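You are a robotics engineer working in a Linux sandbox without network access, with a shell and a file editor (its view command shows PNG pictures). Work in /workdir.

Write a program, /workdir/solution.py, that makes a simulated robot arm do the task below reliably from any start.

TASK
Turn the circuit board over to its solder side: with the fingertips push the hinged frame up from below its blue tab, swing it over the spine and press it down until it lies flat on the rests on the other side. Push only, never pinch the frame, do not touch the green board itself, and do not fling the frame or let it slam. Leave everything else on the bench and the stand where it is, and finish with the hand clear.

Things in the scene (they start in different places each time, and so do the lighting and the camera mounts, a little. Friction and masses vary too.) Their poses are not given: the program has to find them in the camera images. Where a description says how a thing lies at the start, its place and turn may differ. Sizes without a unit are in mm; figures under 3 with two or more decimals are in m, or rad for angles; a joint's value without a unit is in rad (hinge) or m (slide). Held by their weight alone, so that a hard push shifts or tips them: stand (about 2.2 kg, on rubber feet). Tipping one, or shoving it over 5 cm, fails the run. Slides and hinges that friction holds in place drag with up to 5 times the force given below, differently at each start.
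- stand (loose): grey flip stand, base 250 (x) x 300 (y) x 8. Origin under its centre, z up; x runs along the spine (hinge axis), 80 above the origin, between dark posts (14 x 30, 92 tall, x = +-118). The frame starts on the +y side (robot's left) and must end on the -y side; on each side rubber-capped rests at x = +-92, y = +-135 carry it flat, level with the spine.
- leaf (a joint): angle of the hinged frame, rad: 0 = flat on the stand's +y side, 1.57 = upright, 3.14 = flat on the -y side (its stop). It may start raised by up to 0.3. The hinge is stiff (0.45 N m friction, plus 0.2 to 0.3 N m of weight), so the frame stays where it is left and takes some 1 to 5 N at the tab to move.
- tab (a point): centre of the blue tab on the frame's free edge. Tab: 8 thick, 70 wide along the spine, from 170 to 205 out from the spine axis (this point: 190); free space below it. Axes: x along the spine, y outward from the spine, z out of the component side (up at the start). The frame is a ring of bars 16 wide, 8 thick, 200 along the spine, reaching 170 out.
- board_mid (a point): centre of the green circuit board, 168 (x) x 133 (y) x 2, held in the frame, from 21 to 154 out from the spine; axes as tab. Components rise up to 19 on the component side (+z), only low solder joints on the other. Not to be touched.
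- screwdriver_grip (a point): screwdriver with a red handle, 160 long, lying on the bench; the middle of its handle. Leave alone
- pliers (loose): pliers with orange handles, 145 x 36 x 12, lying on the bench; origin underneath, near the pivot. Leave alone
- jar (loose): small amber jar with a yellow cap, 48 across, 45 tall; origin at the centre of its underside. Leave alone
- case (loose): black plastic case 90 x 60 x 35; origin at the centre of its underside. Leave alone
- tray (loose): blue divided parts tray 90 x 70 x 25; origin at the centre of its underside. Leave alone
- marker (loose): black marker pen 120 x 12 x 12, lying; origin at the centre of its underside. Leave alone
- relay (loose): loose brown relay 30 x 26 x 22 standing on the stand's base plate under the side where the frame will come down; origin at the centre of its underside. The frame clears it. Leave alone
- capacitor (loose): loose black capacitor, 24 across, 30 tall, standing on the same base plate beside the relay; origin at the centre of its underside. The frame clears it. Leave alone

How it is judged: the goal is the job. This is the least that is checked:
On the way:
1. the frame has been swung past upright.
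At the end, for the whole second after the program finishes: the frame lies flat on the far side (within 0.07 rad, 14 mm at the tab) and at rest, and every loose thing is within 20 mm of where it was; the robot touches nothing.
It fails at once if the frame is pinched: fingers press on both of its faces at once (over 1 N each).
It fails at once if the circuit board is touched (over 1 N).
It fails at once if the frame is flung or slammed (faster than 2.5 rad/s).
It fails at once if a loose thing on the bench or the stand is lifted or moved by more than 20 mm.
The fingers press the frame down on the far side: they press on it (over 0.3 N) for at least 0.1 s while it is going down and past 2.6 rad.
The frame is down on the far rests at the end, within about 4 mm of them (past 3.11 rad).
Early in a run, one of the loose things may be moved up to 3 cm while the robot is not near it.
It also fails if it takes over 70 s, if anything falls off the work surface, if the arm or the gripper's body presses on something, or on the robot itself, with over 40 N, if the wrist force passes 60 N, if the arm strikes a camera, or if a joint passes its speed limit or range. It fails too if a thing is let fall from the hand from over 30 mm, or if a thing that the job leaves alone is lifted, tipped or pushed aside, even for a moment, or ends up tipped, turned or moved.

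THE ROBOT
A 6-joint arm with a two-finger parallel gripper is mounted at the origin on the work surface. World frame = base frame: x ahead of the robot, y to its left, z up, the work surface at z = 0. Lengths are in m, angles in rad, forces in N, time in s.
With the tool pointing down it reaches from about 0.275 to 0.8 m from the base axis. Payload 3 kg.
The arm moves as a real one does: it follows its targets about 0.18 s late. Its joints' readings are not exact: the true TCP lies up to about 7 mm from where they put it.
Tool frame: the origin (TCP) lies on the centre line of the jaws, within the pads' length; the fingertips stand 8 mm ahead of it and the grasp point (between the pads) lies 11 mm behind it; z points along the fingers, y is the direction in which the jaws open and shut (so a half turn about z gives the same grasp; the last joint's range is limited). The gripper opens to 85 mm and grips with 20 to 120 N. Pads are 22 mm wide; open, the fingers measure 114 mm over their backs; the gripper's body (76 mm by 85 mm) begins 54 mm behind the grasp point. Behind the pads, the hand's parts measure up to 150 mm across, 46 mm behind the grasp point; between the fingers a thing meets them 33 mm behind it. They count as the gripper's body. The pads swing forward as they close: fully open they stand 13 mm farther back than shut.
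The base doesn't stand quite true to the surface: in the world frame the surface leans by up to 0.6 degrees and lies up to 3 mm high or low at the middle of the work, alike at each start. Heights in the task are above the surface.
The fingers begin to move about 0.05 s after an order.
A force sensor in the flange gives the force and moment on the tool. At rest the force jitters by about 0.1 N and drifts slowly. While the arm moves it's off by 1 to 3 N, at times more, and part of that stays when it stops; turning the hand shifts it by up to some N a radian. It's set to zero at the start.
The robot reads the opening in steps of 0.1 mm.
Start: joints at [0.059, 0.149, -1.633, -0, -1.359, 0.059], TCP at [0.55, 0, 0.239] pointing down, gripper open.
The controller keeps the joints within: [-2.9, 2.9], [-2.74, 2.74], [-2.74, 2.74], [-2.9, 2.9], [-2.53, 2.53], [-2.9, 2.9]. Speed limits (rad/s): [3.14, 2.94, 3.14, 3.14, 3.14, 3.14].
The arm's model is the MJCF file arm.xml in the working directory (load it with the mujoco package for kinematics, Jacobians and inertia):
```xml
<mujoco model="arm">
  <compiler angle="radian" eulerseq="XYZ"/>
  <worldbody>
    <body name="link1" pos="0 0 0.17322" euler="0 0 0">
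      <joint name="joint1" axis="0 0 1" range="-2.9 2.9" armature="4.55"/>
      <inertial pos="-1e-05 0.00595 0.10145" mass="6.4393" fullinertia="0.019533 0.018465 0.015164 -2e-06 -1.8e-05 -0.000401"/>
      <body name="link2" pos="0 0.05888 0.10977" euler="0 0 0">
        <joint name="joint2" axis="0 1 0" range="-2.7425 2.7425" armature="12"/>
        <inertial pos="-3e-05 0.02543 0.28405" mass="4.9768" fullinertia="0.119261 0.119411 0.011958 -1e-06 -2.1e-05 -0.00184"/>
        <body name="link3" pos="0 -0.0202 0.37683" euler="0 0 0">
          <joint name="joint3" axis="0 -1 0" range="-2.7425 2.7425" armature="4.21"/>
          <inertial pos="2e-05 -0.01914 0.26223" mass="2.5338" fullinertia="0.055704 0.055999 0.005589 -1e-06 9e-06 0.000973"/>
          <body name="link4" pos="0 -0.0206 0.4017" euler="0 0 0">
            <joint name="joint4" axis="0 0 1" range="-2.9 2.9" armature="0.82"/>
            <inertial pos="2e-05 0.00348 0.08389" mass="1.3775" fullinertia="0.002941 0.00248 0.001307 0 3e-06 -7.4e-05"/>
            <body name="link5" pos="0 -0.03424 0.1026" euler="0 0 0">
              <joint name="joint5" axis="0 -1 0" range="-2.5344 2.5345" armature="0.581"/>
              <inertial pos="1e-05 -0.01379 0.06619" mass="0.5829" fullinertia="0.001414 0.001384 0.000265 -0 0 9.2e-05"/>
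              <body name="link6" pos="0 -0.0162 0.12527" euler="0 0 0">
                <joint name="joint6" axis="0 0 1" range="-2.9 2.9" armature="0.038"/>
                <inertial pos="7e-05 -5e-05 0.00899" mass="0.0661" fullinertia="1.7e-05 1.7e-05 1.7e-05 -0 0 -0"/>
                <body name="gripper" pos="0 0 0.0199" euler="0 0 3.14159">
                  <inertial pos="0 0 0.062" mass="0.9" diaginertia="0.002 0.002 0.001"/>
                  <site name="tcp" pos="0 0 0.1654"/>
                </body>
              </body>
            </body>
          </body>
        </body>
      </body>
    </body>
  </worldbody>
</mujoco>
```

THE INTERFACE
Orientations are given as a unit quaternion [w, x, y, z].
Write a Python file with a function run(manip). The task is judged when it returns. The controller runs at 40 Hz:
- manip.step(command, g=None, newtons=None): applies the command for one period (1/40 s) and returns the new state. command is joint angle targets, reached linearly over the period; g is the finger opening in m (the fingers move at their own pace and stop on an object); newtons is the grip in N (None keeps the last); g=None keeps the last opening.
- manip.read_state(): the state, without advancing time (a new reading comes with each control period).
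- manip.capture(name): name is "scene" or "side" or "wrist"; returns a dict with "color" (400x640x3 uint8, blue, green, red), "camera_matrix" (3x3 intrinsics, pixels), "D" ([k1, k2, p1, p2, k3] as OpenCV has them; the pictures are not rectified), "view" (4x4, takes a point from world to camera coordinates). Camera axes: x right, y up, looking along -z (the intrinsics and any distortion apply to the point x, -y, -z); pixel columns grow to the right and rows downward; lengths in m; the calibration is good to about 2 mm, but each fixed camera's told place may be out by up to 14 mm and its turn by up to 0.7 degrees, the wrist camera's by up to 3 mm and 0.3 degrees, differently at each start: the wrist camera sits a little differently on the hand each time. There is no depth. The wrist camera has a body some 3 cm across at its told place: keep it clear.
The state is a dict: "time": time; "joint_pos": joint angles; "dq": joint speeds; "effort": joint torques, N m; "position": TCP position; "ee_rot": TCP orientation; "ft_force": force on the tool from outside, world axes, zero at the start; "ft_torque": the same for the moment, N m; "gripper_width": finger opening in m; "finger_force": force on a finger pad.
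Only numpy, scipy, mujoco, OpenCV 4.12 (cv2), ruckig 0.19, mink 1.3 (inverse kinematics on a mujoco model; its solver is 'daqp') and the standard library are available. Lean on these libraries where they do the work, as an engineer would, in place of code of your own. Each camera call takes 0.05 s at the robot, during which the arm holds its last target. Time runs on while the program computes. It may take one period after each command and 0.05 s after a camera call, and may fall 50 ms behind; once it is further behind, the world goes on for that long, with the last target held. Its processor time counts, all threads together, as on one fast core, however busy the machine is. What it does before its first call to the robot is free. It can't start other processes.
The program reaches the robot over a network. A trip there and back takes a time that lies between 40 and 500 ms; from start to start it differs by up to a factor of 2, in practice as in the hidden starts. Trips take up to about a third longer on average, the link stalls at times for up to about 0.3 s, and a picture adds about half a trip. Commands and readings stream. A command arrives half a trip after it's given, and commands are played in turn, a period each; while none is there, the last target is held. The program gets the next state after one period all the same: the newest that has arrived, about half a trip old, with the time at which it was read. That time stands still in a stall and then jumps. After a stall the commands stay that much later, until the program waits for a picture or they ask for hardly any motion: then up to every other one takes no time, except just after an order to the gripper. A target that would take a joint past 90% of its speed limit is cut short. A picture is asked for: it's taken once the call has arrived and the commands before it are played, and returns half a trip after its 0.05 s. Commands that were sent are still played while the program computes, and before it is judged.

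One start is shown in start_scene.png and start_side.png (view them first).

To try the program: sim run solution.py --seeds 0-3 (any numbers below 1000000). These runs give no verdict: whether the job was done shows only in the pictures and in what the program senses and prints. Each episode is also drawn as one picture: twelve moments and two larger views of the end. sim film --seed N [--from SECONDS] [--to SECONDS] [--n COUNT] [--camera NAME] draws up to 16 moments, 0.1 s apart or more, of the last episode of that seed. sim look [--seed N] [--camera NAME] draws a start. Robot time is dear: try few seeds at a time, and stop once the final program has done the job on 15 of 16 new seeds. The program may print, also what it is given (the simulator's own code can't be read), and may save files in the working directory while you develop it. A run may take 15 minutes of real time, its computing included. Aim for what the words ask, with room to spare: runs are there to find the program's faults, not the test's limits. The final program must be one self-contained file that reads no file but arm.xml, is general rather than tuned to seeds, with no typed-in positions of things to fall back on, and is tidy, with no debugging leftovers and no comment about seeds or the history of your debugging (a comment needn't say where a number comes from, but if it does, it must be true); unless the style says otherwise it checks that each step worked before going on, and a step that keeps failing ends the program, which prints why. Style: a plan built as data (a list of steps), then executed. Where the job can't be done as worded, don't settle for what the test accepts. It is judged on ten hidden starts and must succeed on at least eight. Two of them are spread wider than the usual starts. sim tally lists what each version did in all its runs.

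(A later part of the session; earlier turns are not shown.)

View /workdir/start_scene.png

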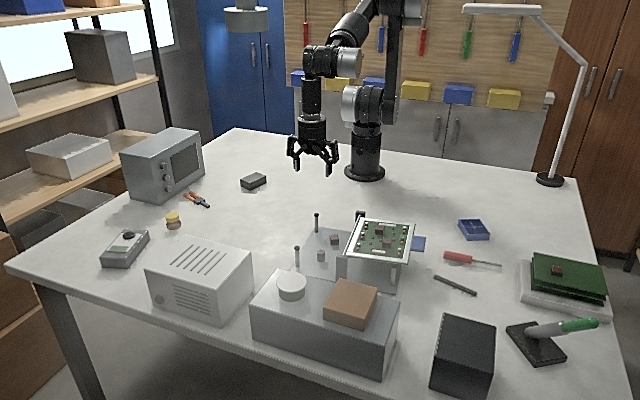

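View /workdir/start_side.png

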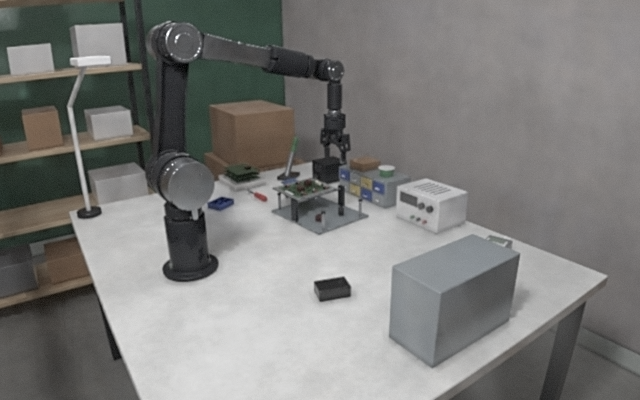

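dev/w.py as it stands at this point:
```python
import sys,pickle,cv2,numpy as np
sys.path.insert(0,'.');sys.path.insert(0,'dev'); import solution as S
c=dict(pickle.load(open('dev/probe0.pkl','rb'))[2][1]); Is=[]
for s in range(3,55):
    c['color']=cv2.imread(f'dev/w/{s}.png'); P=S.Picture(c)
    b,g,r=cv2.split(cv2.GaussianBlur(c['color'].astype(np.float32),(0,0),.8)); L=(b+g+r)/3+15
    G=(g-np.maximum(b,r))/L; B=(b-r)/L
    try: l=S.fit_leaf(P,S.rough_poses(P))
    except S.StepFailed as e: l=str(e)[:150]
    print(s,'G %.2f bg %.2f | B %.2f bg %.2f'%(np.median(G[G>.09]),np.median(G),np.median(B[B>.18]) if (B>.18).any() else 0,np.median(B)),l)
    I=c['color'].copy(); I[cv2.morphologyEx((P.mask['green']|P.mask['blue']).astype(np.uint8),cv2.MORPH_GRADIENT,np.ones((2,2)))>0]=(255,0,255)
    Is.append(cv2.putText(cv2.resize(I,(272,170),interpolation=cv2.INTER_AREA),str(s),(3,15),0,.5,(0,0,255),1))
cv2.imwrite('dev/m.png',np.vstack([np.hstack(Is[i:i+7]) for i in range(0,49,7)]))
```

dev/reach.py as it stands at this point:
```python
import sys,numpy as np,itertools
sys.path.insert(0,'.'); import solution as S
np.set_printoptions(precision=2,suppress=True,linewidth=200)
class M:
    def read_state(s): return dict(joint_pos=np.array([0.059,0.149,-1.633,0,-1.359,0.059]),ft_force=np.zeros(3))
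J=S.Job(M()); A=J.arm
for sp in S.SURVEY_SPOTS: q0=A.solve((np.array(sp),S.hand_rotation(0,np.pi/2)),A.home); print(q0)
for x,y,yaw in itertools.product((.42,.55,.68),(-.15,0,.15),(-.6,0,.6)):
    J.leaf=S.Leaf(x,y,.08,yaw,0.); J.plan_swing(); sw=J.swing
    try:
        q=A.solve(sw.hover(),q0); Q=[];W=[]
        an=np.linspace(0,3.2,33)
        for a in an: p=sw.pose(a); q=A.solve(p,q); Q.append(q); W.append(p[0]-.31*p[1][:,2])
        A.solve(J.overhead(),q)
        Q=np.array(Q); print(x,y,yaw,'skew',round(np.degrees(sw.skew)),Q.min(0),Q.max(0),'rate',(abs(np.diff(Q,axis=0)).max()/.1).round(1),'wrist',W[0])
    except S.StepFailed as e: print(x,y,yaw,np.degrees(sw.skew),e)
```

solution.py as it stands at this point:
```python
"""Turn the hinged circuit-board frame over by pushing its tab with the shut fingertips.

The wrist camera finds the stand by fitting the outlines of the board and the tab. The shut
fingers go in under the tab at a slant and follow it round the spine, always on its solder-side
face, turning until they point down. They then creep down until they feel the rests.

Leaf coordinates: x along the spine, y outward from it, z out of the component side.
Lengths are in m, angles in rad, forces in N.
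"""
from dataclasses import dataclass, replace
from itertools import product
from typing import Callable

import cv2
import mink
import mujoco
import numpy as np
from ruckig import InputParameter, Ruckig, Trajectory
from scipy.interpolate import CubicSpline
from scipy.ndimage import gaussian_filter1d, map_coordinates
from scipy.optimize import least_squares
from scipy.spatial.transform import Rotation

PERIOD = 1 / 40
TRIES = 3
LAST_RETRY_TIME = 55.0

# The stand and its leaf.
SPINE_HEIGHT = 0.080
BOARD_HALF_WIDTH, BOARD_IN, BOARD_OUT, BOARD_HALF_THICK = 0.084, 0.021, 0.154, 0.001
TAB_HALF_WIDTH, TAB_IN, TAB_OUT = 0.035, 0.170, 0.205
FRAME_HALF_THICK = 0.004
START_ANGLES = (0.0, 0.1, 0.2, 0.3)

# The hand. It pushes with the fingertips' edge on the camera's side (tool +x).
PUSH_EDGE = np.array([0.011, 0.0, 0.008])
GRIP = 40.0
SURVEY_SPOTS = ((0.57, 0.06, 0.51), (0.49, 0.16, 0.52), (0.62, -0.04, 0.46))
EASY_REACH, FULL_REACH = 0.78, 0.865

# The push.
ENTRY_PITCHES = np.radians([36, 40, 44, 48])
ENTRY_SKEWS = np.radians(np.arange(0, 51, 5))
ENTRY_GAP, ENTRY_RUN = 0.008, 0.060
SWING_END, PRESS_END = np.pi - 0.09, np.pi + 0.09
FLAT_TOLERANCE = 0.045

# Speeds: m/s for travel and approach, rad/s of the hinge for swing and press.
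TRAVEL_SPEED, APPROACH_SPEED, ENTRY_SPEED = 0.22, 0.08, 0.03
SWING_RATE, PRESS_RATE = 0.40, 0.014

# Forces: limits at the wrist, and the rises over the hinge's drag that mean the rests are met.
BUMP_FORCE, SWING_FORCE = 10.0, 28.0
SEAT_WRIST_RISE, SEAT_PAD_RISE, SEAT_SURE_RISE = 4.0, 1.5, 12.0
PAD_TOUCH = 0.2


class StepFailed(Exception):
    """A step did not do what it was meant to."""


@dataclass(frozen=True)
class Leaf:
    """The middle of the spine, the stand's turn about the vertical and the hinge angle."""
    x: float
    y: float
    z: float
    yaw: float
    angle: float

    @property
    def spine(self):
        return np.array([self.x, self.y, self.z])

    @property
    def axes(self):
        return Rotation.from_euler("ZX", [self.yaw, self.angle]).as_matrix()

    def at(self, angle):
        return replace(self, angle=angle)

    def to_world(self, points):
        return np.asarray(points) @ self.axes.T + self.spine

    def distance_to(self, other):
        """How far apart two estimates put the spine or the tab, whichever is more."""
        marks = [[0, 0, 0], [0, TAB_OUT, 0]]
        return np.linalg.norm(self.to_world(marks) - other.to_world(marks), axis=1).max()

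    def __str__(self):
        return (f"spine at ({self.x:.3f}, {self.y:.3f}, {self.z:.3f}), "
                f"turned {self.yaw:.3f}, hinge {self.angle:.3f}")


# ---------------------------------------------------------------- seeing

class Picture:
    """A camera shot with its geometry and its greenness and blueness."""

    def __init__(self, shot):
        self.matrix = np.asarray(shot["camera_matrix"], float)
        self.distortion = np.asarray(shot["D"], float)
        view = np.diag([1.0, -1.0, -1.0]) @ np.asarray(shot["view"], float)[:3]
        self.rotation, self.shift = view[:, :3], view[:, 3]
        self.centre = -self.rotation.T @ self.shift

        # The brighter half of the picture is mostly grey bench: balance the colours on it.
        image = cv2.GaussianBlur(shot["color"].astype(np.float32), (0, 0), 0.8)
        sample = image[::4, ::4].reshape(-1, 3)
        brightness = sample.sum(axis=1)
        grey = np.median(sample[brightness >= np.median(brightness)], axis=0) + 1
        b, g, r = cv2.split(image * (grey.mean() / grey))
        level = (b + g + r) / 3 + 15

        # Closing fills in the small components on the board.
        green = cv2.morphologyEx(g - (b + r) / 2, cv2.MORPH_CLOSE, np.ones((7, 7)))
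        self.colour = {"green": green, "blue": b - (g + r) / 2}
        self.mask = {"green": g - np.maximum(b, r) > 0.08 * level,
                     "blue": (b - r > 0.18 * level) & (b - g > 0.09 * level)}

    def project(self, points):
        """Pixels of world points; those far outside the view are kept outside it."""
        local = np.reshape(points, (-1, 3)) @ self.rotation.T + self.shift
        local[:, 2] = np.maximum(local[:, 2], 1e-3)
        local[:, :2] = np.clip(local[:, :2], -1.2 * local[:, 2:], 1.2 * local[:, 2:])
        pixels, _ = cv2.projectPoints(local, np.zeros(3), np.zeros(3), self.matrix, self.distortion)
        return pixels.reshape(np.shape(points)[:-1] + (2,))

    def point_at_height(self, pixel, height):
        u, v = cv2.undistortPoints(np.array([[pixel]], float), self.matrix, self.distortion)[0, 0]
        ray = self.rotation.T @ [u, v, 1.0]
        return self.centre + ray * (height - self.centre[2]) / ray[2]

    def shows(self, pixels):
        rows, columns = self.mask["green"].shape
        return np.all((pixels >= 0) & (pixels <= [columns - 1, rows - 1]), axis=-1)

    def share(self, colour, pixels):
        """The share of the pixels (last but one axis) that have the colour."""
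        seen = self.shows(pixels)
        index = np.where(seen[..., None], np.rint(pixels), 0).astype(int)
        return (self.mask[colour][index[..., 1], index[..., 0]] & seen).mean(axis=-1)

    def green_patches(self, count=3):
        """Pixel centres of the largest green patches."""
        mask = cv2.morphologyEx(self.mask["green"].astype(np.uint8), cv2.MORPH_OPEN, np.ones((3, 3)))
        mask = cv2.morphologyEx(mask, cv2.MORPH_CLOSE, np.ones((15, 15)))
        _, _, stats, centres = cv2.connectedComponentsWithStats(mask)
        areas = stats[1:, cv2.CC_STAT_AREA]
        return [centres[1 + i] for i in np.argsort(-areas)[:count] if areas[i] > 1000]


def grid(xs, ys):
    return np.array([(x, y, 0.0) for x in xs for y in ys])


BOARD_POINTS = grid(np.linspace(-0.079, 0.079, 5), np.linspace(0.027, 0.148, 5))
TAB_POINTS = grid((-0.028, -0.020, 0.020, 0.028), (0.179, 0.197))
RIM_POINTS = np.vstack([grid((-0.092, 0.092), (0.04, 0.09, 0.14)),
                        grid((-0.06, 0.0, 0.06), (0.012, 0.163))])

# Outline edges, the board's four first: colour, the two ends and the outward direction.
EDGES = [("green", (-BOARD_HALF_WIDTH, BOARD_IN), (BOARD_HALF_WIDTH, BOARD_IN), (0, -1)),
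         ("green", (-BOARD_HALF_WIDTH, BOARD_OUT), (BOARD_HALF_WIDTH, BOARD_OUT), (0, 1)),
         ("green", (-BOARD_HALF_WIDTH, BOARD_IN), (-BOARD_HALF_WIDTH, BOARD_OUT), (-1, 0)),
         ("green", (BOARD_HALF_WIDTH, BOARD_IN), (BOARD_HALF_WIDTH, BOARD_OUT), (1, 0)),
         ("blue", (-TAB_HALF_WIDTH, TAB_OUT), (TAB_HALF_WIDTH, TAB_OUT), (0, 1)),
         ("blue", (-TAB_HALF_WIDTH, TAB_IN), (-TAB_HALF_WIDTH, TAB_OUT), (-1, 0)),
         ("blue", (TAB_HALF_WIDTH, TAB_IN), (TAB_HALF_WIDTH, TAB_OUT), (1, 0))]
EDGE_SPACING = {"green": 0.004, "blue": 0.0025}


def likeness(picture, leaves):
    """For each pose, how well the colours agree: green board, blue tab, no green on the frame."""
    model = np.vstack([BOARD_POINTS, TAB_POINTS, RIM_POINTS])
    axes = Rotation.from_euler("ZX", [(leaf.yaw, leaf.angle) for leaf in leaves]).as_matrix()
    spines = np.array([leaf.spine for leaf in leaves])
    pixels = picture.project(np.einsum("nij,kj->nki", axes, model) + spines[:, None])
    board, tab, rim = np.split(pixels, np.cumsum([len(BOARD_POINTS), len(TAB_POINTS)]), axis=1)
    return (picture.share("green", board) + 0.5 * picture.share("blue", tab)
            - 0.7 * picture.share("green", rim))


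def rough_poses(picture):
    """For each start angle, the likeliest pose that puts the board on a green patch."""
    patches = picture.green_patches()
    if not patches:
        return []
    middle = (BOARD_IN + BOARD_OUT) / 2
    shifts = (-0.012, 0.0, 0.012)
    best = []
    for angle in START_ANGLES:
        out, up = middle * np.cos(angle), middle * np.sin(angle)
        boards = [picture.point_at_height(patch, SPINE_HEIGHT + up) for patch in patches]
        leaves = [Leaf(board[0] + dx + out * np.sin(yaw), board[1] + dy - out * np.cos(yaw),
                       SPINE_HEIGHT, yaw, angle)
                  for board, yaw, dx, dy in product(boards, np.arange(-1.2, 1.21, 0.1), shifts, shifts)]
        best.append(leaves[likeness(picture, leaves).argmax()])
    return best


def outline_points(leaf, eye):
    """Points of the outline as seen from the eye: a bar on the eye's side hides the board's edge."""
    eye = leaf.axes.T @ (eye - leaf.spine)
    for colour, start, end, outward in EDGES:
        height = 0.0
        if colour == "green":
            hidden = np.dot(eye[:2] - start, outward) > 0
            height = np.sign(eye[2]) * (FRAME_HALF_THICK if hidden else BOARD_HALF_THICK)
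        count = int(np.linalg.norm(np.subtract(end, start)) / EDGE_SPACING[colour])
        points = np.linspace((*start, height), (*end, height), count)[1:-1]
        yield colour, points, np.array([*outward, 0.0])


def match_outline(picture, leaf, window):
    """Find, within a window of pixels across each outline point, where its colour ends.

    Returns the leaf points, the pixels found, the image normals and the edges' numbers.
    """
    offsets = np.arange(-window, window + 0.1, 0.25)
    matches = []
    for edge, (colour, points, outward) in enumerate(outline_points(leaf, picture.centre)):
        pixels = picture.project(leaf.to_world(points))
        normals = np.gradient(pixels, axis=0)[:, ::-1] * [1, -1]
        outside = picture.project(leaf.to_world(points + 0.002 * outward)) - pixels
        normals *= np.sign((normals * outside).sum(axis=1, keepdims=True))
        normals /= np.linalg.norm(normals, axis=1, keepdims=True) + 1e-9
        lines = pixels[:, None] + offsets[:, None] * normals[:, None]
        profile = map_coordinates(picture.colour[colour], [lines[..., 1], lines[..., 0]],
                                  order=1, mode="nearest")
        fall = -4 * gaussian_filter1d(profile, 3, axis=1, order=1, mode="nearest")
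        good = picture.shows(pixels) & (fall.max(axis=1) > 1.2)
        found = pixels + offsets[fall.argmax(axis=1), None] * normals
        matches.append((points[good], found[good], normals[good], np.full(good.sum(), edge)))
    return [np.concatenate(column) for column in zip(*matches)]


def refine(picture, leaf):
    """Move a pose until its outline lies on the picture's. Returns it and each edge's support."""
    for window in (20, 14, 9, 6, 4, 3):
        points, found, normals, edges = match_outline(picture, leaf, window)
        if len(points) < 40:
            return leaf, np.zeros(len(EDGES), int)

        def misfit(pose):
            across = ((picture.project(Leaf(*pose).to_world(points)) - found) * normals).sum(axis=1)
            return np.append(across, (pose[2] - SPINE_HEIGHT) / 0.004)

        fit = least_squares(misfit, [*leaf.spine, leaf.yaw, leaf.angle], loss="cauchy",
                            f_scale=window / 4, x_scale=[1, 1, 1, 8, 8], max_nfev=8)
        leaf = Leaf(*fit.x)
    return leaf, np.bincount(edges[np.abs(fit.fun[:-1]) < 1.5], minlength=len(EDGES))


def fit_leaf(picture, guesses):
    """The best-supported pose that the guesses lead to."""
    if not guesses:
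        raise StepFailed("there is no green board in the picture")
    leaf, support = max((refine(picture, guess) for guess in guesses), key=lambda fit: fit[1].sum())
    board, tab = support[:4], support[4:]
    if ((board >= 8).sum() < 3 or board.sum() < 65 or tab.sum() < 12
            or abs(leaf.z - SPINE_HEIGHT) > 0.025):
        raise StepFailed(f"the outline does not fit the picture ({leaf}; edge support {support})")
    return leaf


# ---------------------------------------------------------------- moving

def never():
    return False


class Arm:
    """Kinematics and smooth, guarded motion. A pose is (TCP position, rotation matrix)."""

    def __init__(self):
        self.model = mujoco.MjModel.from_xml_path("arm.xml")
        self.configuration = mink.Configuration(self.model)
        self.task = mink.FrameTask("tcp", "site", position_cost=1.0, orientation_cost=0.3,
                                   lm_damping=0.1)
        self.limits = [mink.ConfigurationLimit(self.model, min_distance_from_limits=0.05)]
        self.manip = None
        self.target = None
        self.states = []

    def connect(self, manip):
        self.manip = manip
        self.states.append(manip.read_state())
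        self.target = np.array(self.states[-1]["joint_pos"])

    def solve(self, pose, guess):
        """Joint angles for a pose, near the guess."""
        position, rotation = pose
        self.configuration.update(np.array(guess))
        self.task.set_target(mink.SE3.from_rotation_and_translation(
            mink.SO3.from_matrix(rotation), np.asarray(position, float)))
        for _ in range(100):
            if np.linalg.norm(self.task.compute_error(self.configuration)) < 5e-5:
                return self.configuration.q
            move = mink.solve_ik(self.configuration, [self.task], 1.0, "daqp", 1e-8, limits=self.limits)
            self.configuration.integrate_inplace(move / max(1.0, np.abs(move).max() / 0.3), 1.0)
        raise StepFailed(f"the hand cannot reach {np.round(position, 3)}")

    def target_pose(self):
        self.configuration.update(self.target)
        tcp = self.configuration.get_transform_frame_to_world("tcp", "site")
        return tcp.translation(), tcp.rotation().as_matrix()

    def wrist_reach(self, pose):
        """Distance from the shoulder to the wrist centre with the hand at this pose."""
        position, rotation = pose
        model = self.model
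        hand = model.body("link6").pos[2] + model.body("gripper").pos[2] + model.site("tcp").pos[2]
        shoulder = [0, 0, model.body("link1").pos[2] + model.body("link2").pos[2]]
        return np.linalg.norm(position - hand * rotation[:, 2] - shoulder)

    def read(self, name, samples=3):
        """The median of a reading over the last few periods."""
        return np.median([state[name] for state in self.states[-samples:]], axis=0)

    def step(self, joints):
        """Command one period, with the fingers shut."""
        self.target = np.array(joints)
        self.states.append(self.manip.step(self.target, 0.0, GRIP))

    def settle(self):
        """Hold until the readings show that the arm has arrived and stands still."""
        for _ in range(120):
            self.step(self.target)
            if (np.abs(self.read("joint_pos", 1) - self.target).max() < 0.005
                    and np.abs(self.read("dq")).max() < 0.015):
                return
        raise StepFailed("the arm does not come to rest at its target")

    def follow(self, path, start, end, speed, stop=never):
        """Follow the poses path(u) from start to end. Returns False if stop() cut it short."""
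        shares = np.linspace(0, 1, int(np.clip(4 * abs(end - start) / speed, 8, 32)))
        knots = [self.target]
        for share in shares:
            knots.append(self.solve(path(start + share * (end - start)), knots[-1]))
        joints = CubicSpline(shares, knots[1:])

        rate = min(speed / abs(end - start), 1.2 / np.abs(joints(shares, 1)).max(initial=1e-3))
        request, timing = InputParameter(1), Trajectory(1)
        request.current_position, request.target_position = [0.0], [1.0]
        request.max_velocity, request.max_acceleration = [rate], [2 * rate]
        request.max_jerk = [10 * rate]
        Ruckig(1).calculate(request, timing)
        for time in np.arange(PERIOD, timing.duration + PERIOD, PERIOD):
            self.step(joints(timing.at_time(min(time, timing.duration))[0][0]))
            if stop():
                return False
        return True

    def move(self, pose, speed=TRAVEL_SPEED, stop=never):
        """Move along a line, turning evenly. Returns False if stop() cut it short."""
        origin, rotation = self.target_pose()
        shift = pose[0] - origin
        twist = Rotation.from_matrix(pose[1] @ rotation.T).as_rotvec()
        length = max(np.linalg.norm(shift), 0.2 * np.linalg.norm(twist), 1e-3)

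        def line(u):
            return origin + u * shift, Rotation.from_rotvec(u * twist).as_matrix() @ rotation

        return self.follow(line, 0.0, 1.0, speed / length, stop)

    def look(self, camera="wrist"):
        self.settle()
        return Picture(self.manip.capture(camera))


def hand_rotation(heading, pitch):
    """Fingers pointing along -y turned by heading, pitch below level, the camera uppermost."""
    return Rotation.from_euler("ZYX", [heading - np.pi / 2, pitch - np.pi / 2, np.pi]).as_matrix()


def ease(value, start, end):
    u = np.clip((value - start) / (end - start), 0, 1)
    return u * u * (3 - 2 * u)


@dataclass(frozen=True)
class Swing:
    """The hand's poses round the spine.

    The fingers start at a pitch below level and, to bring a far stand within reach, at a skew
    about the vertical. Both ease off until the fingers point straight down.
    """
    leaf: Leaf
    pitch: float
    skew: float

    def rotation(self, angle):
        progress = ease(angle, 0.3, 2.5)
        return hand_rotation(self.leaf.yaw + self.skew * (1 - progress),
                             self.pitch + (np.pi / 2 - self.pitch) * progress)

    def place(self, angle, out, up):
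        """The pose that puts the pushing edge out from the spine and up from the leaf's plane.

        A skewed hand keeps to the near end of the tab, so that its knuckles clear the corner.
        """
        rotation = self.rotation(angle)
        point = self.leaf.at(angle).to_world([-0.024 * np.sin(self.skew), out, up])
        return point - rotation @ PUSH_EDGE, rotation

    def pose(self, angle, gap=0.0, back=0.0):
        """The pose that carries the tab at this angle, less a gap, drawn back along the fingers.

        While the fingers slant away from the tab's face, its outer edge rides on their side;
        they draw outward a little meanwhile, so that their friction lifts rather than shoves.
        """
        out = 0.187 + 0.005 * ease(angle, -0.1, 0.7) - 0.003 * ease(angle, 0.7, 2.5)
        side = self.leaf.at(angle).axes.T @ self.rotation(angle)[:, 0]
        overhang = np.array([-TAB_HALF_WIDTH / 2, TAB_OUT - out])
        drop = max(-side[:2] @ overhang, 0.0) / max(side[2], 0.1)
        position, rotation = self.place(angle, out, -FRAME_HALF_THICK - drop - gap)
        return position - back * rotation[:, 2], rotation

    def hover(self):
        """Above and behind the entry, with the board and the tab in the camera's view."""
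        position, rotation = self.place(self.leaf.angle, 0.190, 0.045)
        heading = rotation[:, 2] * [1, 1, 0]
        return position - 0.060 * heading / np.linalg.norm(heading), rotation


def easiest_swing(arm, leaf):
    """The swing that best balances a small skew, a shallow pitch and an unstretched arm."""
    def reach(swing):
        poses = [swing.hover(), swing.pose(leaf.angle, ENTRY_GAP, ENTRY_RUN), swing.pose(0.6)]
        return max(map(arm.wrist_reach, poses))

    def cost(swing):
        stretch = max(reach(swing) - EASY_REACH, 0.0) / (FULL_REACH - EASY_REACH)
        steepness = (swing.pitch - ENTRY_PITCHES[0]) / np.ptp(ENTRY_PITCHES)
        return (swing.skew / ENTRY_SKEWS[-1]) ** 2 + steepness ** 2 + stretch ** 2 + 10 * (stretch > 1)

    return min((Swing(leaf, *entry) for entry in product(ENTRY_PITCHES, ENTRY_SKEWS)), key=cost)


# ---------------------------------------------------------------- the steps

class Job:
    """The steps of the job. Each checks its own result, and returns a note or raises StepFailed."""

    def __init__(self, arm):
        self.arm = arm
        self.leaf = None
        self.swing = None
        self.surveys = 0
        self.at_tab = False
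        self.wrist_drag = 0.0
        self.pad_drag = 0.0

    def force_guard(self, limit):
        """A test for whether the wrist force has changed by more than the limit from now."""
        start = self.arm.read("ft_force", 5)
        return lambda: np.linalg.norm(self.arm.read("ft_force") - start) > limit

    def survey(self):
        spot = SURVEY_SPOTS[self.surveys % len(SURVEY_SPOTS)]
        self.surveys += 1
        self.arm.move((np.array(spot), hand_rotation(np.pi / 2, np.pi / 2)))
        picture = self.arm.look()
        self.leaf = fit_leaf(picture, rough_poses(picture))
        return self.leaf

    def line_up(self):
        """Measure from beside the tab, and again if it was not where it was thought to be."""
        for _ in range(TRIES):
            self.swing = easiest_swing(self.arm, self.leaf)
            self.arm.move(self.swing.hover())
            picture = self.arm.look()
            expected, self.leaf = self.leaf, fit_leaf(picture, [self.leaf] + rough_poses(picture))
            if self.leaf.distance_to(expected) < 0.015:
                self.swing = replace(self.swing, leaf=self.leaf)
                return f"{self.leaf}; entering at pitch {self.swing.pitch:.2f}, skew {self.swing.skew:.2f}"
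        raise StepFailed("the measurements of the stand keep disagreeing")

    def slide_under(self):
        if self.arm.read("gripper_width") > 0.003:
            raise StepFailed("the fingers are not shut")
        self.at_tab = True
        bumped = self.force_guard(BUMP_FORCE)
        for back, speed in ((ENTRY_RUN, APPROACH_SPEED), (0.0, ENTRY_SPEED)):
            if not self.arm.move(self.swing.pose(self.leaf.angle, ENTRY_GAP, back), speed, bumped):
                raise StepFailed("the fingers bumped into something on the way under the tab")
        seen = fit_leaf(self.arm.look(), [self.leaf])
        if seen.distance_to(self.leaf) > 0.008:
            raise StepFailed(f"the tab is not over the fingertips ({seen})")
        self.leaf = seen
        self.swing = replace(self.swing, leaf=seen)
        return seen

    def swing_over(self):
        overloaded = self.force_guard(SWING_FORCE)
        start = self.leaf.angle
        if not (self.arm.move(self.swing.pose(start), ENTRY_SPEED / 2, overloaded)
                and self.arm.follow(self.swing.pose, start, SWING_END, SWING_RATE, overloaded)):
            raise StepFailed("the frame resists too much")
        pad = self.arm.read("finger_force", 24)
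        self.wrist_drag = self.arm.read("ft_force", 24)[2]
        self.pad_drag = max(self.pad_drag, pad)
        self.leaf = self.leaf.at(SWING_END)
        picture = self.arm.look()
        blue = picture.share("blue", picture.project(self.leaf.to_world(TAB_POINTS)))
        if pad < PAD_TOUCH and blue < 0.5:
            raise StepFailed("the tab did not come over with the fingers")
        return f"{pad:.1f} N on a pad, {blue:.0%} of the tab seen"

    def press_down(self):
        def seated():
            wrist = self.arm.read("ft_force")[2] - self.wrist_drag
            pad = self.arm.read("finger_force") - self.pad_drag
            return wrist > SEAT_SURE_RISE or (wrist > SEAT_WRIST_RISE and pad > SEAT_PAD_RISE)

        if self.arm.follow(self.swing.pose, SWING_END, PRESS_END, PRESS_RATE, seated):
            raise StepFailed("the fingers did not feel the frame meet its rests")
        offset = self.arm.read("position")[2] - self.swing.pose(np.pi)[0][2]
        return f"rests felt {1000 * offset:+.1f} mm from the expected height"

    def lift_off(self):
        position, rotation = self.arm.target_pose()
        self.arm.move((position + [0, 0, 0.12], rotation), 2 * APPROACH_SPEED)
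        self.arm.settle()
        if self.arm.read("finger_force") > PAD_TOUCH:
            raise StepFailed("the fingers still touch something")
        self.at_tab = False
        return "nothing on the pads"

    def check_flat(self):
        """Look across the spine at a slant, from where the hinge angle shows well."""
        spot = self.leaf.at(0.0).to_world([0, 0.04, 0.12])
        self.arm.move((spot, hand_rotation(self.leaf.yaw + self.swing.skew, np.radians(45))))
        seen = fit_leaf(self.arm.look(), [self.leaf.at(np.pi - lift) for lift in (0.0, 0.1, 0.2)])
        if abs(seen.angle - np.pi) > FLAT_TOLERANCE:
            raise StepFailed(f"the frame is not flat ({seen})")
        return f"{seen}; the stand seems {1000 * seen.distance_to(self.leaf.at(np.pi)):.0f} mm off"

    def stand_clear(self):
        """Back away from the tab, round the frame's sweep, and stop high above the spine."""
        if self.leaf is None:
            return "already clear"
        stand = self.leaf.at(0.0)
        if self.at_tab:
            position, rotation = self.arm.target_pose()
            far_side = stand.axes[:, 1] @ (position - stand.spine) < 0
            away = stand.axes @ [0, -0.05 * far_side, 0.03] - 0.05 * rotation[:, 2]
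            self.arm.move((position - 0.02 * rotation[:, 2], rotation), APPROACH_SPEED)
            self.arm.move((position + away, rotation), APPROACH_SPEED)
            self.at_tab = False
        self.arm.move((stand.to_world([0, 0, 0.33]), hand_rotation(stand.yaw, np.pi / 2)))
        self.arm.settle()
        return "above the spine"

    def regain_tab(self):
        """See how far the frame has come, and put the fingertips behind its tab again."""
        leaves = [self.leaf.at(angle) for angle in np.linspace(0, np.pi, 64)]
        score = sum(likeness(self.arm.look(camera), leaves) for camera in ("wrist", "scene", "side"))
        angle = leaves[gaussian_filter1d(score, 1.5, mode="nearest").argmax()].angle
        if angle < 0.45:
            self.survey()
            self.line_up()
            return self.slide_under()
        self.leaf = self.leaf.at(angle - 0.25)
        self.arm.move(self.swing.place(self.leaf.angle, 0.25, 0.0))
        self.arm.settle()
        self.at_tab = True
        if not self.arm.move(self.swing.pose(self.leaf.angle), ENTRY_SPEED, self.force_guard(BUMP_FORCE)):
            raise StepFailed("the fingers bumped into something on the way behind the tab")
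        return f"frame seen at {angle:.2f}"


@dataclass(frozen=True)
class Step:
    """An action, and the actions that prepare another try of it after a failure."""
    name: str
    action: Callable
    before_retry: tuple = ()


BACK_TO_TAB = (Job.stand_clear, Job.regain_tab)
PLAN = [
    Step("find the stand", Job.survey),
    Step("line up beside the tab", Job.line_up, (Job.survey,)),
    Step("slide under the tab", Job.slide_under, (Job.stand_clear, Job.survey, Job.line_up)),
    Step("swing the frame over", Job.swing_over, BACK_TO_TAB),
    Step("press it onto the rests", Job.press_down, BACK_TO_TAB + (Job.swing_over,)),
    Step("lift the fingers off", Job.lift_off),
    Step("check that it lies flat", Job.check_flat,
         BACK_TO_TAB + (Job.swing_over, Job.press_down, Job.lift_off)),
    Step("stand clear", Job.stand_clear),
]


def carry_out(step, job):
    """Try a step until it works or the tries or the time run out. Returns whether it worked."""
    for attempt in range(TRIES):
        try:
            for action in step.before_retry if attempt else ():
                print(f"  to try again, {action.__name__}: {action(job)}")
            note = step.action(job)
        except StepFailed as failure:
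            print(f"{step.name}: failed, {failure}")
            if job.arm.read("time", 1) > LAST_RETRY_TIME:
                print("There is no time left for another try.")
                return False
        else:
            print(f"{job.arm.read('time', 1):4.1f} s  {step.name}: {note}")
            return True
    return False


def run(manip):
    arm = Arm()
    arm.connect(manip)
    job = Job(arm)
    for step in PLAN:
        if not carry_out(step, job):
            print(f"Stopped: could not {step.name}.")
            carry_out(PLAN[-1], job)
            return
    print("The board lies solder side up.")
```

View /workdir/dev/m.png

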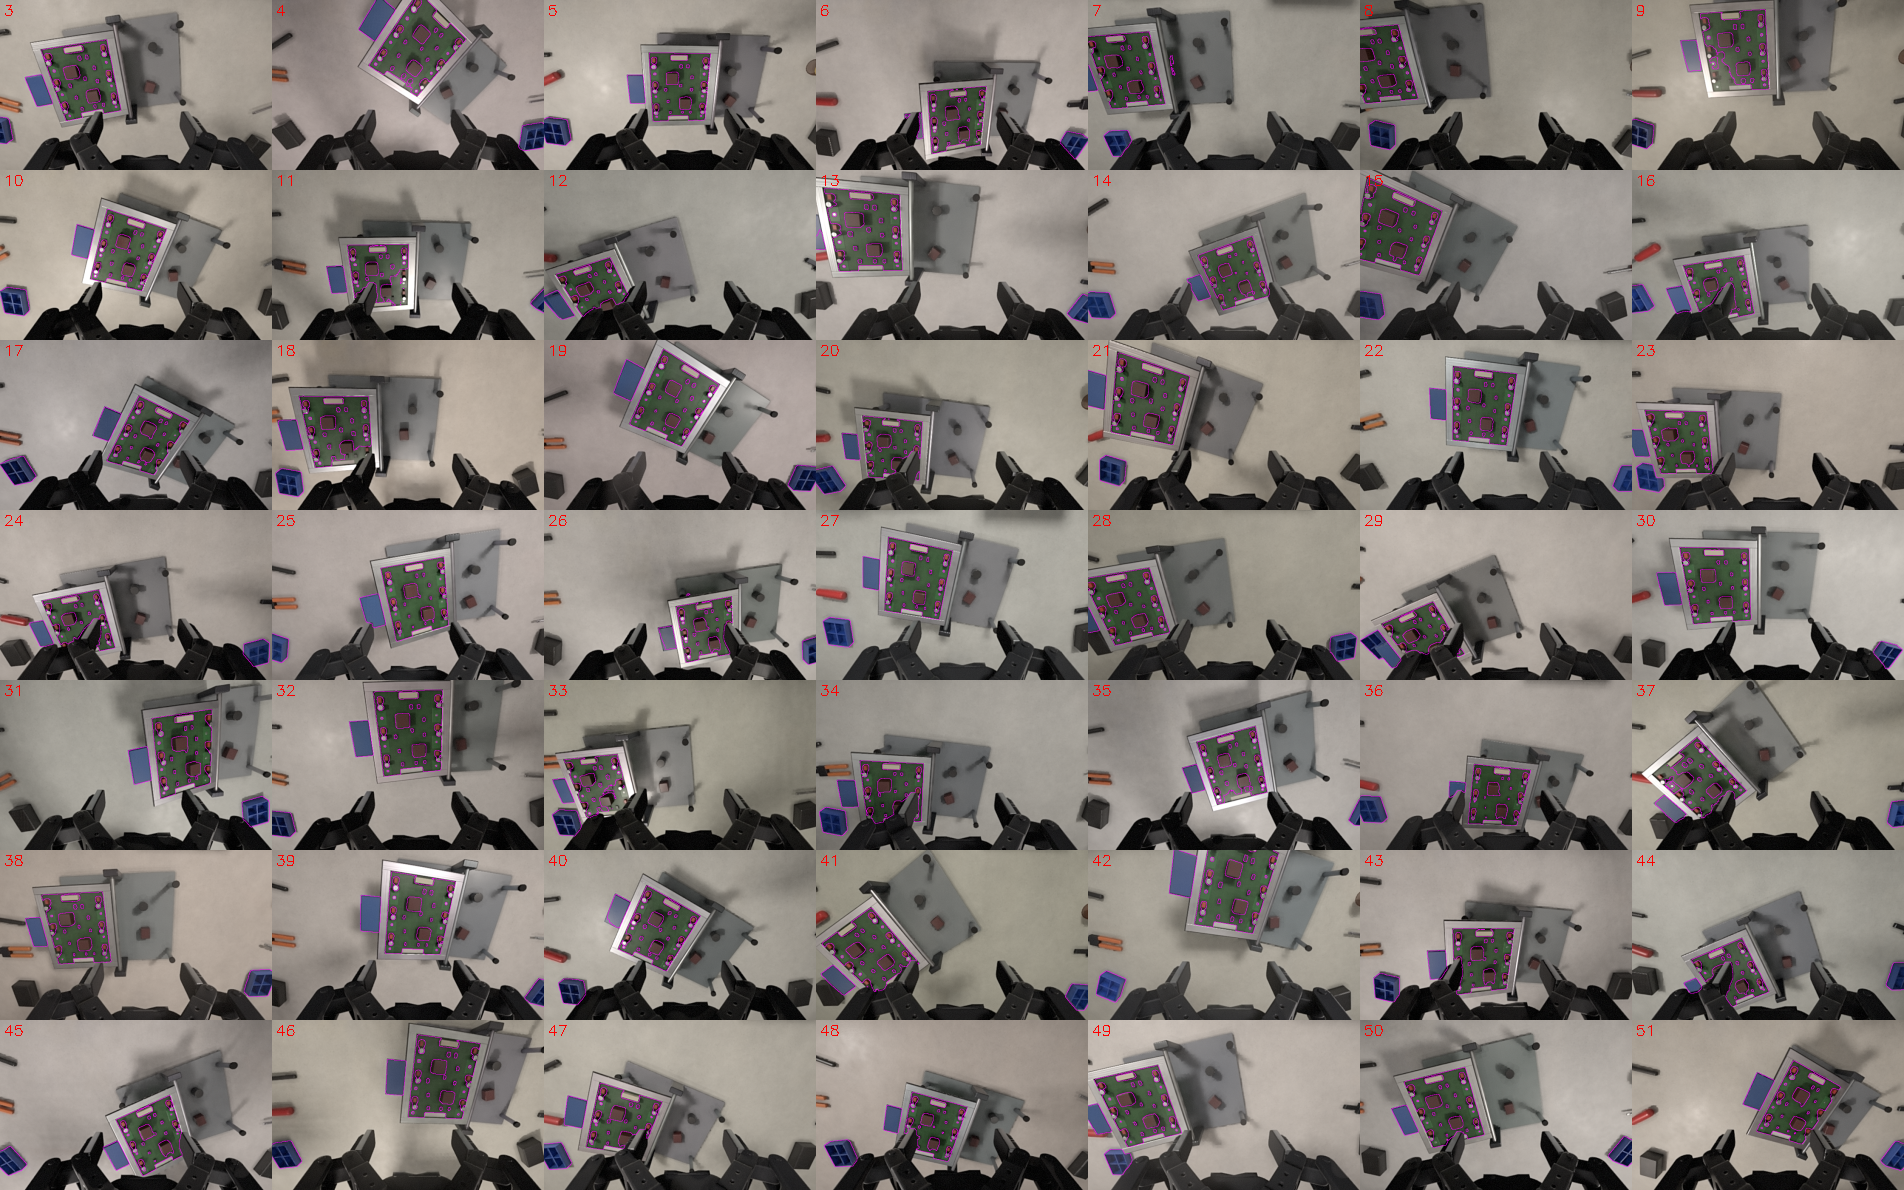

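```bash
cd /workdir; python - <<'E'
s=open('solution.py').read()
s=s.replace('''            return np.append(across, (pose[2] - SPINE_HEIGHT) / 0.004)
''','''            # The known height comes in as many small terms, which the robust loss does not discard.
            return np.append(across, np.full(25, (pose[2] - SPINE_HEIGHT) / 0.025))
''').replace("np.abs(fit.fun[:-1]) < 1.5","np.abs(fit.fun[:len(edges)]) < 1.5")
open('solution.py','w').write(s)
E
python dev/w.py | sed 's/G .* bg -0.[0-9]* //' | grep -E '^(12|41|45|4|9|33) '
cat > dev/reach.py <<'E'
import sys,numpy as np,itertools
sys.path.insert(0,'.'); import solution as S
np.set_printoptions(precision=2,suppress=True,linewidth=200)
class M:
    def __init__(s): s.q=np.array([0.059,0.149,-1.633,0,-1.359,0.059]); s.Q=[s.q]
    def read_state(s): return dict(joint_pos=s.q,ft_force=np.zeros(3),dq=np.zeros(6),finger_force=0.)
    def step(s,q,g,n): s.q=q; s.Q.append(q); return s.read_state()
for x,y,yaw,a0 in itertools.product((.38,.52,.66),(-.21,0,.21),(-.75,0,.75),(0.,)):
    m=M();A=S.Arm();A.connect(m);J=S.Job(A); J.leaf=l=S.Leaf(x,y,.075,yaw,a0); J.swing=sw=S.easiest_swing(A,l); st=0
    try:
        for sp in S.SURVEY_SPOTS[::-1]: A.move((np.array(sp),S.hand_rotation(np.pi/2,np.pi/2)))
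        st=1;A.move(sw.hover());A.move(sw.pose(a0,.008,.06));A.move(sw.pose(a0));st=2;A.follow(sw.pose,a0,3.2,.4)
        st=3;J.lift_off(); A.move((l.at(0).to_world([0,.04,.12]),S.hand_rotation(yaw+sw.skew,np.radians(45))));st=4;J.stand_clear()
        Q=np.array(m.Q); print(x,y,yaw,np.degrees([sw.pitch,sw.skew]),Q.min(0),Q.max(0),'v',(abs(np.diff(Q,axis=0)).max()*40).round(1))
    except S.StepFailed as e: print(x,y,yaw,np.degrees([sw.pitch,sw.skew]),'stage',st,e)
E
python dev/reach.py
```

```text
4 spine at (0.557, -0.081, 0.068), turned -0.653, hinge 0.162
9 spine at (0.608, -0.012, 0.079), turned 0.046, hinge -0.006
12 the outline does not fit the picture (spine at (0.449, 0.137, 0.062), turned 0.261, hinge 0.237; edge support [26  2  0 31 17 10  0])
33 spine at (0.479, 0.122, 0.073), turned 0.097, hinge 0.021
41 spine at (0.541, 0.119, 0.076), turned 0.601, hinge 0.265
45 the outline does not fit the picture (spine at (0.476, -0.110, 0.041), turned 0.349, hinge 0.406; edge support [25 38  9 23 26 11 11])
0.38 -0.21 -0.75 [36.  0.] [-0.85 -0.19 -2.14 -0.55 -1.92 -0.01] [ 0.38  0.91 -0.93  0.   -1.    2.67] v 1.2
0.38 -0.21 0 [36.  0.] [-0.74 -0.31 -2.3  -0.81 -1.92 -0.01] [ 0.72  0.37 -0.93  0.   -1.04  2.65] v 1.2
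0.38 -0.21 0.75 [36.  0.] stage 1 the hand cannot reach [0.29 0.   0.21]
0.38 0 -0.75 [36. 10.] [-0.35 -0.6  -2.5  -0.5  -2.05 -0.01] [ 0.59  1.05 -0.92  0.   -1.08  2.75] v 1.2
0.38 0 0 [36.  0.] [-0.36 -0.33 -2.2  -0.6  -1.92 -0.01] [ 0.98  0.67 -0.93  0.   -1.    2.71] v 1.2
0.38 0 0.75 [36.  0.] [-0.19 -0.63 -2.56 -0.83 -1.92 -0.01] [ 1.56  0.37 -0.93  0.   -1.02  2.72] v 1.2
0.38 0.21 -0.75 [36. 50.] stage 2 the hand cannot reach [0.3  0.16 0.24]
0.38 0.21 0 [36. 10.] [-0.01 -0.29 -2.27 -0.54 -1.96 -0.01] [ 1.19  1.02 -0.93  0.   -1.01  2.64] v 1.1
0.38 0.21 0.75 [36.  0.] [-0.01 -0.25 -2.15 -0.72 -1.92 -0.01] [ 1.56  0.56 -0.93  0.   -1.02  2.64] v 1.2
0.52 -0.21 -0.75 [36. 20.] [-0.64  0.09 -1.89 -0.71 -1.92 -0.01] [ 0.38  1.07 -0.92  0.   -1.02  2.41] v 1.2
0.52 -0.21 0 [36.  0.] [-0.59  0.04 -1.93 -0.83 -1.92 -0.01] [ 0.56  0.61 -0.93  0.   -1.12  2.5 ] v 1.2
0.52 -0.21 0.75 [36.  0.] stage 1 the hand cannot reach [ 0.34 -0.02  0.12]
0.52 0 -0.75 [36. 40.] [-0.22 -0.21 -2.2  -0.72 -1.92 -0.01] [ 0.65  1.09 -0.9   0.   -1.    2.39] v 1.2
0.52 0 0 [36.  0.] [-0.27  0.04 -1.84 -0.67 -1.92 -0.01] [ 0.81  0.87 -0.93  0.   -1.04  2.54] v 1.2
0.52 0 0.75 [36.  0.] [-0.15 -0.3  -2.35 -1.01 -1.92 -0.01] [ 1.18  0.55 -0.93  0.   -0.94  2.57] v 1.2
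0.52 0.21 -0.75 [40. 50.] stage 1 the hand cannot reach [0.63 0.43 0.12]
0.52 0.21 0 [36. 25.] [-0.01  0.08 -1.91 -0.74 -1.92 -0.01] [ 1.1   1.03 -0.93  0.   -1.02  2.39] v 1.0
0.52 0.21 0.75 [36.  0.] [-0.01 -0.12 -1.94 -0.82 -1.92 -0.01] [ 1.32  0.62 -0.93  0.   -1.12  2.5 ] v 1.2
0.66 -0.21 -0.75 [36. 45.] [-0.51  0.11 -1.63 -0.92 -1.92 -0.01] [ 0.38  1.11 -0.78  0.   -1.09  2.13] v 1.1
0.66 -0.21 0 [36.  0.] [-0.49  0.11 -1.63 -0.87 -1.92 -0.01] [ 0.46  0.87 -0.78  0.   -1.22  2.32] v 1.2
0.66 -0.21 0.75 [36.  0.] [-0.37 -0.26 -2.47 -1.62 -1.92 -0.01] [ 0.48  1.27 -0.09  0.   -0.64  2.49] v 1.2
0.66 0 -0.75 [48. 50.] [-0.16  0.11 -1.83 -0.76 -1.92 -0.01] [ 0.55  1.23 -0.52  0.   -1.03  2.37] v 0.8
0.66 0 0 [36. 10.] [-0.22  0.11 -1.63 -0.8  -1.92 -0.01] [ 0.73  1.03 -0.93  0.   -1.15  2.31] v 1.2
0.66 0 0.75 [36.  0.] [-0.12 -0.12 -2.12 -1.18 -1.92 -0.01] [ 0.9   0.93 -0.74  0.   -0.91  2.44] v 1.2
0.66 0.21 -0.75 [44. 50.] stage 1 the hand cannot reach [0.74 0.39 0.16]
0.66 0.21 0 [36. 35.] [-0.01  0.11 -1.63 -0.89 -1.92 -0.01] [ 0.98  1.1  -0.78  0.   -1.12  2.17] v 0.9
0.66 0.21 0.75 [36.  0.] [-0.01  0.   -1.78 -0.94 -1.92 -0.01] [ 1.11  0.91 -0.78  0.   -1.14  2.34] v 1.1
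```

```bash
cd /workdir; python - <<'E'
s=open('solution.py').read()
def rep(a,b):
    global s
    assert s.count(a)==1,a
    s=s.replace(a,b)
rep("EASY_REACH, FULL_REACH = 0.78, 0.865","CRAMPED_REACH, EASY_REACH, FULL_REACH = 0.42, 0.78, 0.865")
rep("np.radians([36, 40, 44, 48])","np.radians(np.arange(36, 57, 4))")
rep("np.radians(np.arange(0, 51, 5))","np.radians(np.arange(-40, 51, 5))")
rep('''    The fingers start at a pitch below level and, to bring a far stand within reach, at a skew
    about the vertical. Both ease off until the fingers point straight down.
''','''    The fingers start at a pitch below level and end pointing straight down. Where the stand is
    very far or very near, they are skewed about the vertical to suit the arm.
''')
rep("self.skew * (1 - progress)","self.skew * (1 - progress / 2)")
rep("np.array([-TAB_HALF_WIDTH / 2, TAB_OUT - out])","np.array([-np.sign(self.skew) * TAB_HALF_WIDTH / 2, TAB_OUT - out])")
a=s.index('    """The swing that best balances'); b=s.index("    return min((Swing(leaf, *entry)")
s=s[:a]+'''    """The swing that best balances a small skew, a shallow pitch and a comfortable arm."""
    def cost(swing):
        reaches = [arm.wrist_reach(pose) for pose in (swing.hover(), swing.pose(0.6))]
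        stretch = max(max(reaches) - EASY_REACH, 0.0) / (FULL_REACH - EASY_REACH)
        cramp = max(CRAMPED_REACH - min(reaches), 0.0) / 0.06
        steepness = (swing.pitch - ENTRY_PITCHES[0]) / np.radians(12)
        skewness = swing.skew / ENTRY_SKEWS[-1]
        return stretch ** 2 + cramp ** 2 + steepness ** 2 + skewness ** 2 + 100 * max(stretch - 1, 0.0)

'''+s[b:]
open('solution.py','w').write(s)
E
time python dev/reach.py; cat solution.py dev/rec.txt > dev/try.py; sim run dev/try.py --seeds 15; sim run dev/try.py --seeds 31;  sim run dev/try.py --seeds 9
```

```text
0.38 -0.21 -0.75 [36.  0.] [-0.85 -0.19 -2.14 -0.55 -1.92 -0.01] [ 0.38  0.91 -0.93  0.   -1.    2.67] v 1.2
0.38 -0.21 0 [36.  0.] [-0.74 -0.31 -2.3  -0.81 -1.92 -0.01] [ 0.72  0.37 -0.93  0.   -1.04  2.65] v 1.2
0.38 -0.21 0.75 [ 36. -40.] [-0.51 -0.52 -2.52 -0.83 -1.92 -0.01] [ 0.89  0.45 -0.93  0.   -1.05  2.74] v 1.2
0.38 0 -0.75 [36. 10.] [-0.35 -0.6  -2.5  -0.5  -2.05 -0.01] [ 0.59  1.05 -0.92  0.   -1.08  2.75] v 1.2
0.38 0 0 [36.  0.] [-0.36 -0.33 -2.2  -0.6  -1.92 -0.01] [ 0.98  0.67 -0.93  0.   -1.    2.71] v 1.2
0.38 0 0.75 [ 36. -20.] [-0.18 -0.48 -2.37 -0.73 -1.92 -0.01] [ 1.34  0.37 -0.93  0.   -1.02  2.77] v 1.2
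0.38 0.21 -0.75 [36. 50.] stage 4 the hand cannot reach [0.38 0.21 0.41]
0.38 0.21 0 [36. 10.] [-0.01 -0.3  -2.27 -0.54 -1.96 -0.01] [ 1.19  1.02 -0.93  0.   -1.01  2.64] v 1.1
0.38 0.21 0.75 [36.  0.] [-0.01 -0.25 -2.15 -0.72 -1.92 -0.01] [ 1.56  0.56 -0.93  0.   -1.02  2.64] v 1.2
0.52 -0.21 -0.75 [36. 20.] [-0.64  0.08 -1.9  -0.71 -1.92 -0.01] [ 0.38  1.07 -0.92  0.   -1.02  2.41] v 1.2
0.52 -0.21 0 [36.  0.] [-0.59  0.04 -1.93 -0.83 -1.92 -0.01] [ 0.56  0.61 -0.93  0.   -1.12  2.5 ] v 1.2
0.52 -0.21 0.75 [ 36. -30.] [-0.42 -0.21 -2.35 -0.99 -1.92 -0.01] [ 0.7   0.75 -0.93  0.   -1.    2.59] v 1.2
0.52 0 -0.75 [36. 40.] [-0.22 -0.22 -2.2  -0.72 -1.92 -0.01] [ 0.65  1.09 -0.9   0.   -1.    2.39] v 1.2
0.52 0 0 [36.  0.] [-0.27  0.04 -1.84 -0.67 -1.92 -0.01] [ 0.81  0.87 -0.93  0.   -1.04  2.54] v 1.2
0.52 0 0.75 [36. -5.] [-0.15 -0.26 -2.28 -0.95 -1.92 -0.01] [ 1.16  0.56 -0.93  0.   -0.98  2.58] v 1.2
0.52 0.21 -0.75 [56. 50.] [-0.01 -0.25 -2.23 -0.61 -1.92 -0.01] [ 0.82  1.22 -0.47  0.   -1.    2.76] v 0.9
0.52 0.21 0 [36. 25.] [-0.01  0.07 -1.91 -0.74 -1.92 -0.01] [ 1.1   1.03 -0.93  0.   -1.02  2.39] v 1.0
0.52 0.21 0.75 [36.  0.] [-0.01 -0.12 -1.94 -0.82 -1.92 -0.01] [ 1.32  0.62 -0.93  0.   -1.12  2.5 ] v 1.2
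0.66 -0.21 -0.75 [36. 45.] [-0.51  0.11 -1.63 -0.92 -1.92 -0.01] [ 0.38  1.11 -0.78  0.   -1.09  2.13] v 1.1
0.66 -0.21 0 [36.  0.] [-0.49  0.11 -1.63 -0.87 -1.92 -0.01] [ 0.46  0.87 -0.78  0.   -1.22  2.32] v 1.2
0.66 -0.21 0.75 [ 36. -10.] stage 3 the hand cannot reach [ 0.79 -0.34  0.2 ]
0.66 0 -0.75 [44. 50.] [-0.16  0.11 -1.84 -0.76 -1.92 -0.01] [ 0.57  1.28 -0.47  0.   -1.03  2.37] v 0.8
0.66 0 0 [36. 10.] [-0.22  0.11 -1.63 -0.8  -1.92 -0.01] [ 0.73  1.03 -0.93  0.   -1.15  2.31] v 1.2
0.66 0 0.75 [36.  0.] [-0.12 -0.12 -2.12 -1.18 -1.92 -0.01] [ 0.9   0.93 -0.74  0.   -0.91  2.44] v 1.2
0.66 0.21 -0.75 [56. 50.] stage 1 the hand cannot reach [0.74 0.39 0.16]
0.66 0.21 0 [36. 35.] [-0.01  0.11 -1.63 -0.89 -1.92 -0.01] [ 0.98  1.1  -0.78  0.   -1.12  2.17] v 0.9
0.66 0.21 0.75 [36.  0.] [-0.01  0.   -1.78 -0.94 -1.92 -0.01] [ 1.11  0.91 -0.78  0.   -1.14  2.34] v 1.1
seed 15: ran (35.62 s, 0.43 s of it while the program computed)
  peaks (forces smoothed over 0.04 s; joint_speed as a share of its limit): {'wrist_N': 16.76, 'joint_speed': 0.36}
  printed:
     2.3 s  find the stand: spine at (0.549, 0.140, 0.076), turned -0.475, hinge 0.235
     6.0 s  line up beside the tab: spine at (0.553, 0.138, 0.077), turned -0.473, hinge 0.256; entering at pitch 0.63, skew 0.79
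    10.6 s  slide under the tab: spine at (0.552, 0.137, 0.076), turned -0.474, hinge 0.256
    20.0 s  swing the frame over: 1.7 N on a pad, 100% of the tab seen
    28.0 s  press it onto the rests: rests felt -1.5 mm from the expected height
    29.7 s  lift the fingers off: nothing on the pads
    31.8 s  check that it lies flat: spine at (0.549, 0.136, 0.074), turned -0.472, hinge 3.129; the stand seems 4 mm off
    34.2 s  stand clear: above the spine
    The board lies solder side up.
    log 2
seed 15 drawn, picture: /workdir/pics/film_4_15.png
1 run
seed 31: ran (34.84 s, 0.64 s of it while the program computed)
  peaks (forces smoothed over 0.04 s; joint_speed as a share of its limit): {'wrist_N': 9.67, 'joint_speed': 0.37}
  printed:
     2.3 s  find the stand: spine at (0.576, -0.180, 0.073), turned 0.151, hinge 0.290
     5.9 s  line up beside the tab: spine at (0.570, -0.175, 0.077), turned 0.150, hinge 0.298; entering at pitch 0.63, skew 0.00
    10.1 s  slide under the tab: spine at (0.570, -0.176, 0.076), turned 0.151, hinge 0.299
    19.4 s  swing the frame over: 0.6 N on a pad, 100% of the tab seen
    27.3 s  press it onto the rests: rests felt -1.5 mm from the expected height
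    29.0 s  lift the fingers off: nothing on the pads
    31.1 s  check that it lies flat: spine at (0.569, -0.177, 0.075), turned 0.152, hinge 3.131; the stand seems 2 mm off
    33.5 s  stand clear: above the spine
    The board lies solder side up.
    log 3
seed 31 drawn, picture: /workdir/pics/film_5_31.png
1 run
seed 9: ran (36.43 s, 0.43 s of it while the program computed)
  peaks (forces smoothed over 0.04 s; joint_speed as a share of its limit): {'wrist_N': 15.27, 'joint_speed': 0.37}
  printed:
     2.3 s  find the stand: spine at (0.611, -0.012, 0.079), turned 0.046, hinge -0.044
     6.0 s  line up beside the tab: spine at (0.606, -0.010, 0.078), turned 0.044, hinge 0.019; entering at pitch 0.63, skew 0.00
    10.2 s  slide under the tab: spine at (0.606, -0.010, 0.078), turned 0.045, hinge 0.020
    20.2 s  swing the frame over: 0.8 N on a pad, 62% of the tab seen
    28.9 s  press it onto the rests: rests felt -2.9 mm from the expected height
    30.6 s  lift the fingers off: nothing on the pads
    32.7 s  check that it lies flat: spine at (0.604, -0.012, 0.076), turned 0.050, hinge 3.134; the stand seems 3 mm off
    35.0 s  stand clear: above the spine
    The board lies solder side up.
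    log 4
seed 9 drawn, picture: /workdir/pics/film_6_9.png
1 run

real	0m6.676s
user	0m7.071s
sys	0m0.227s
```

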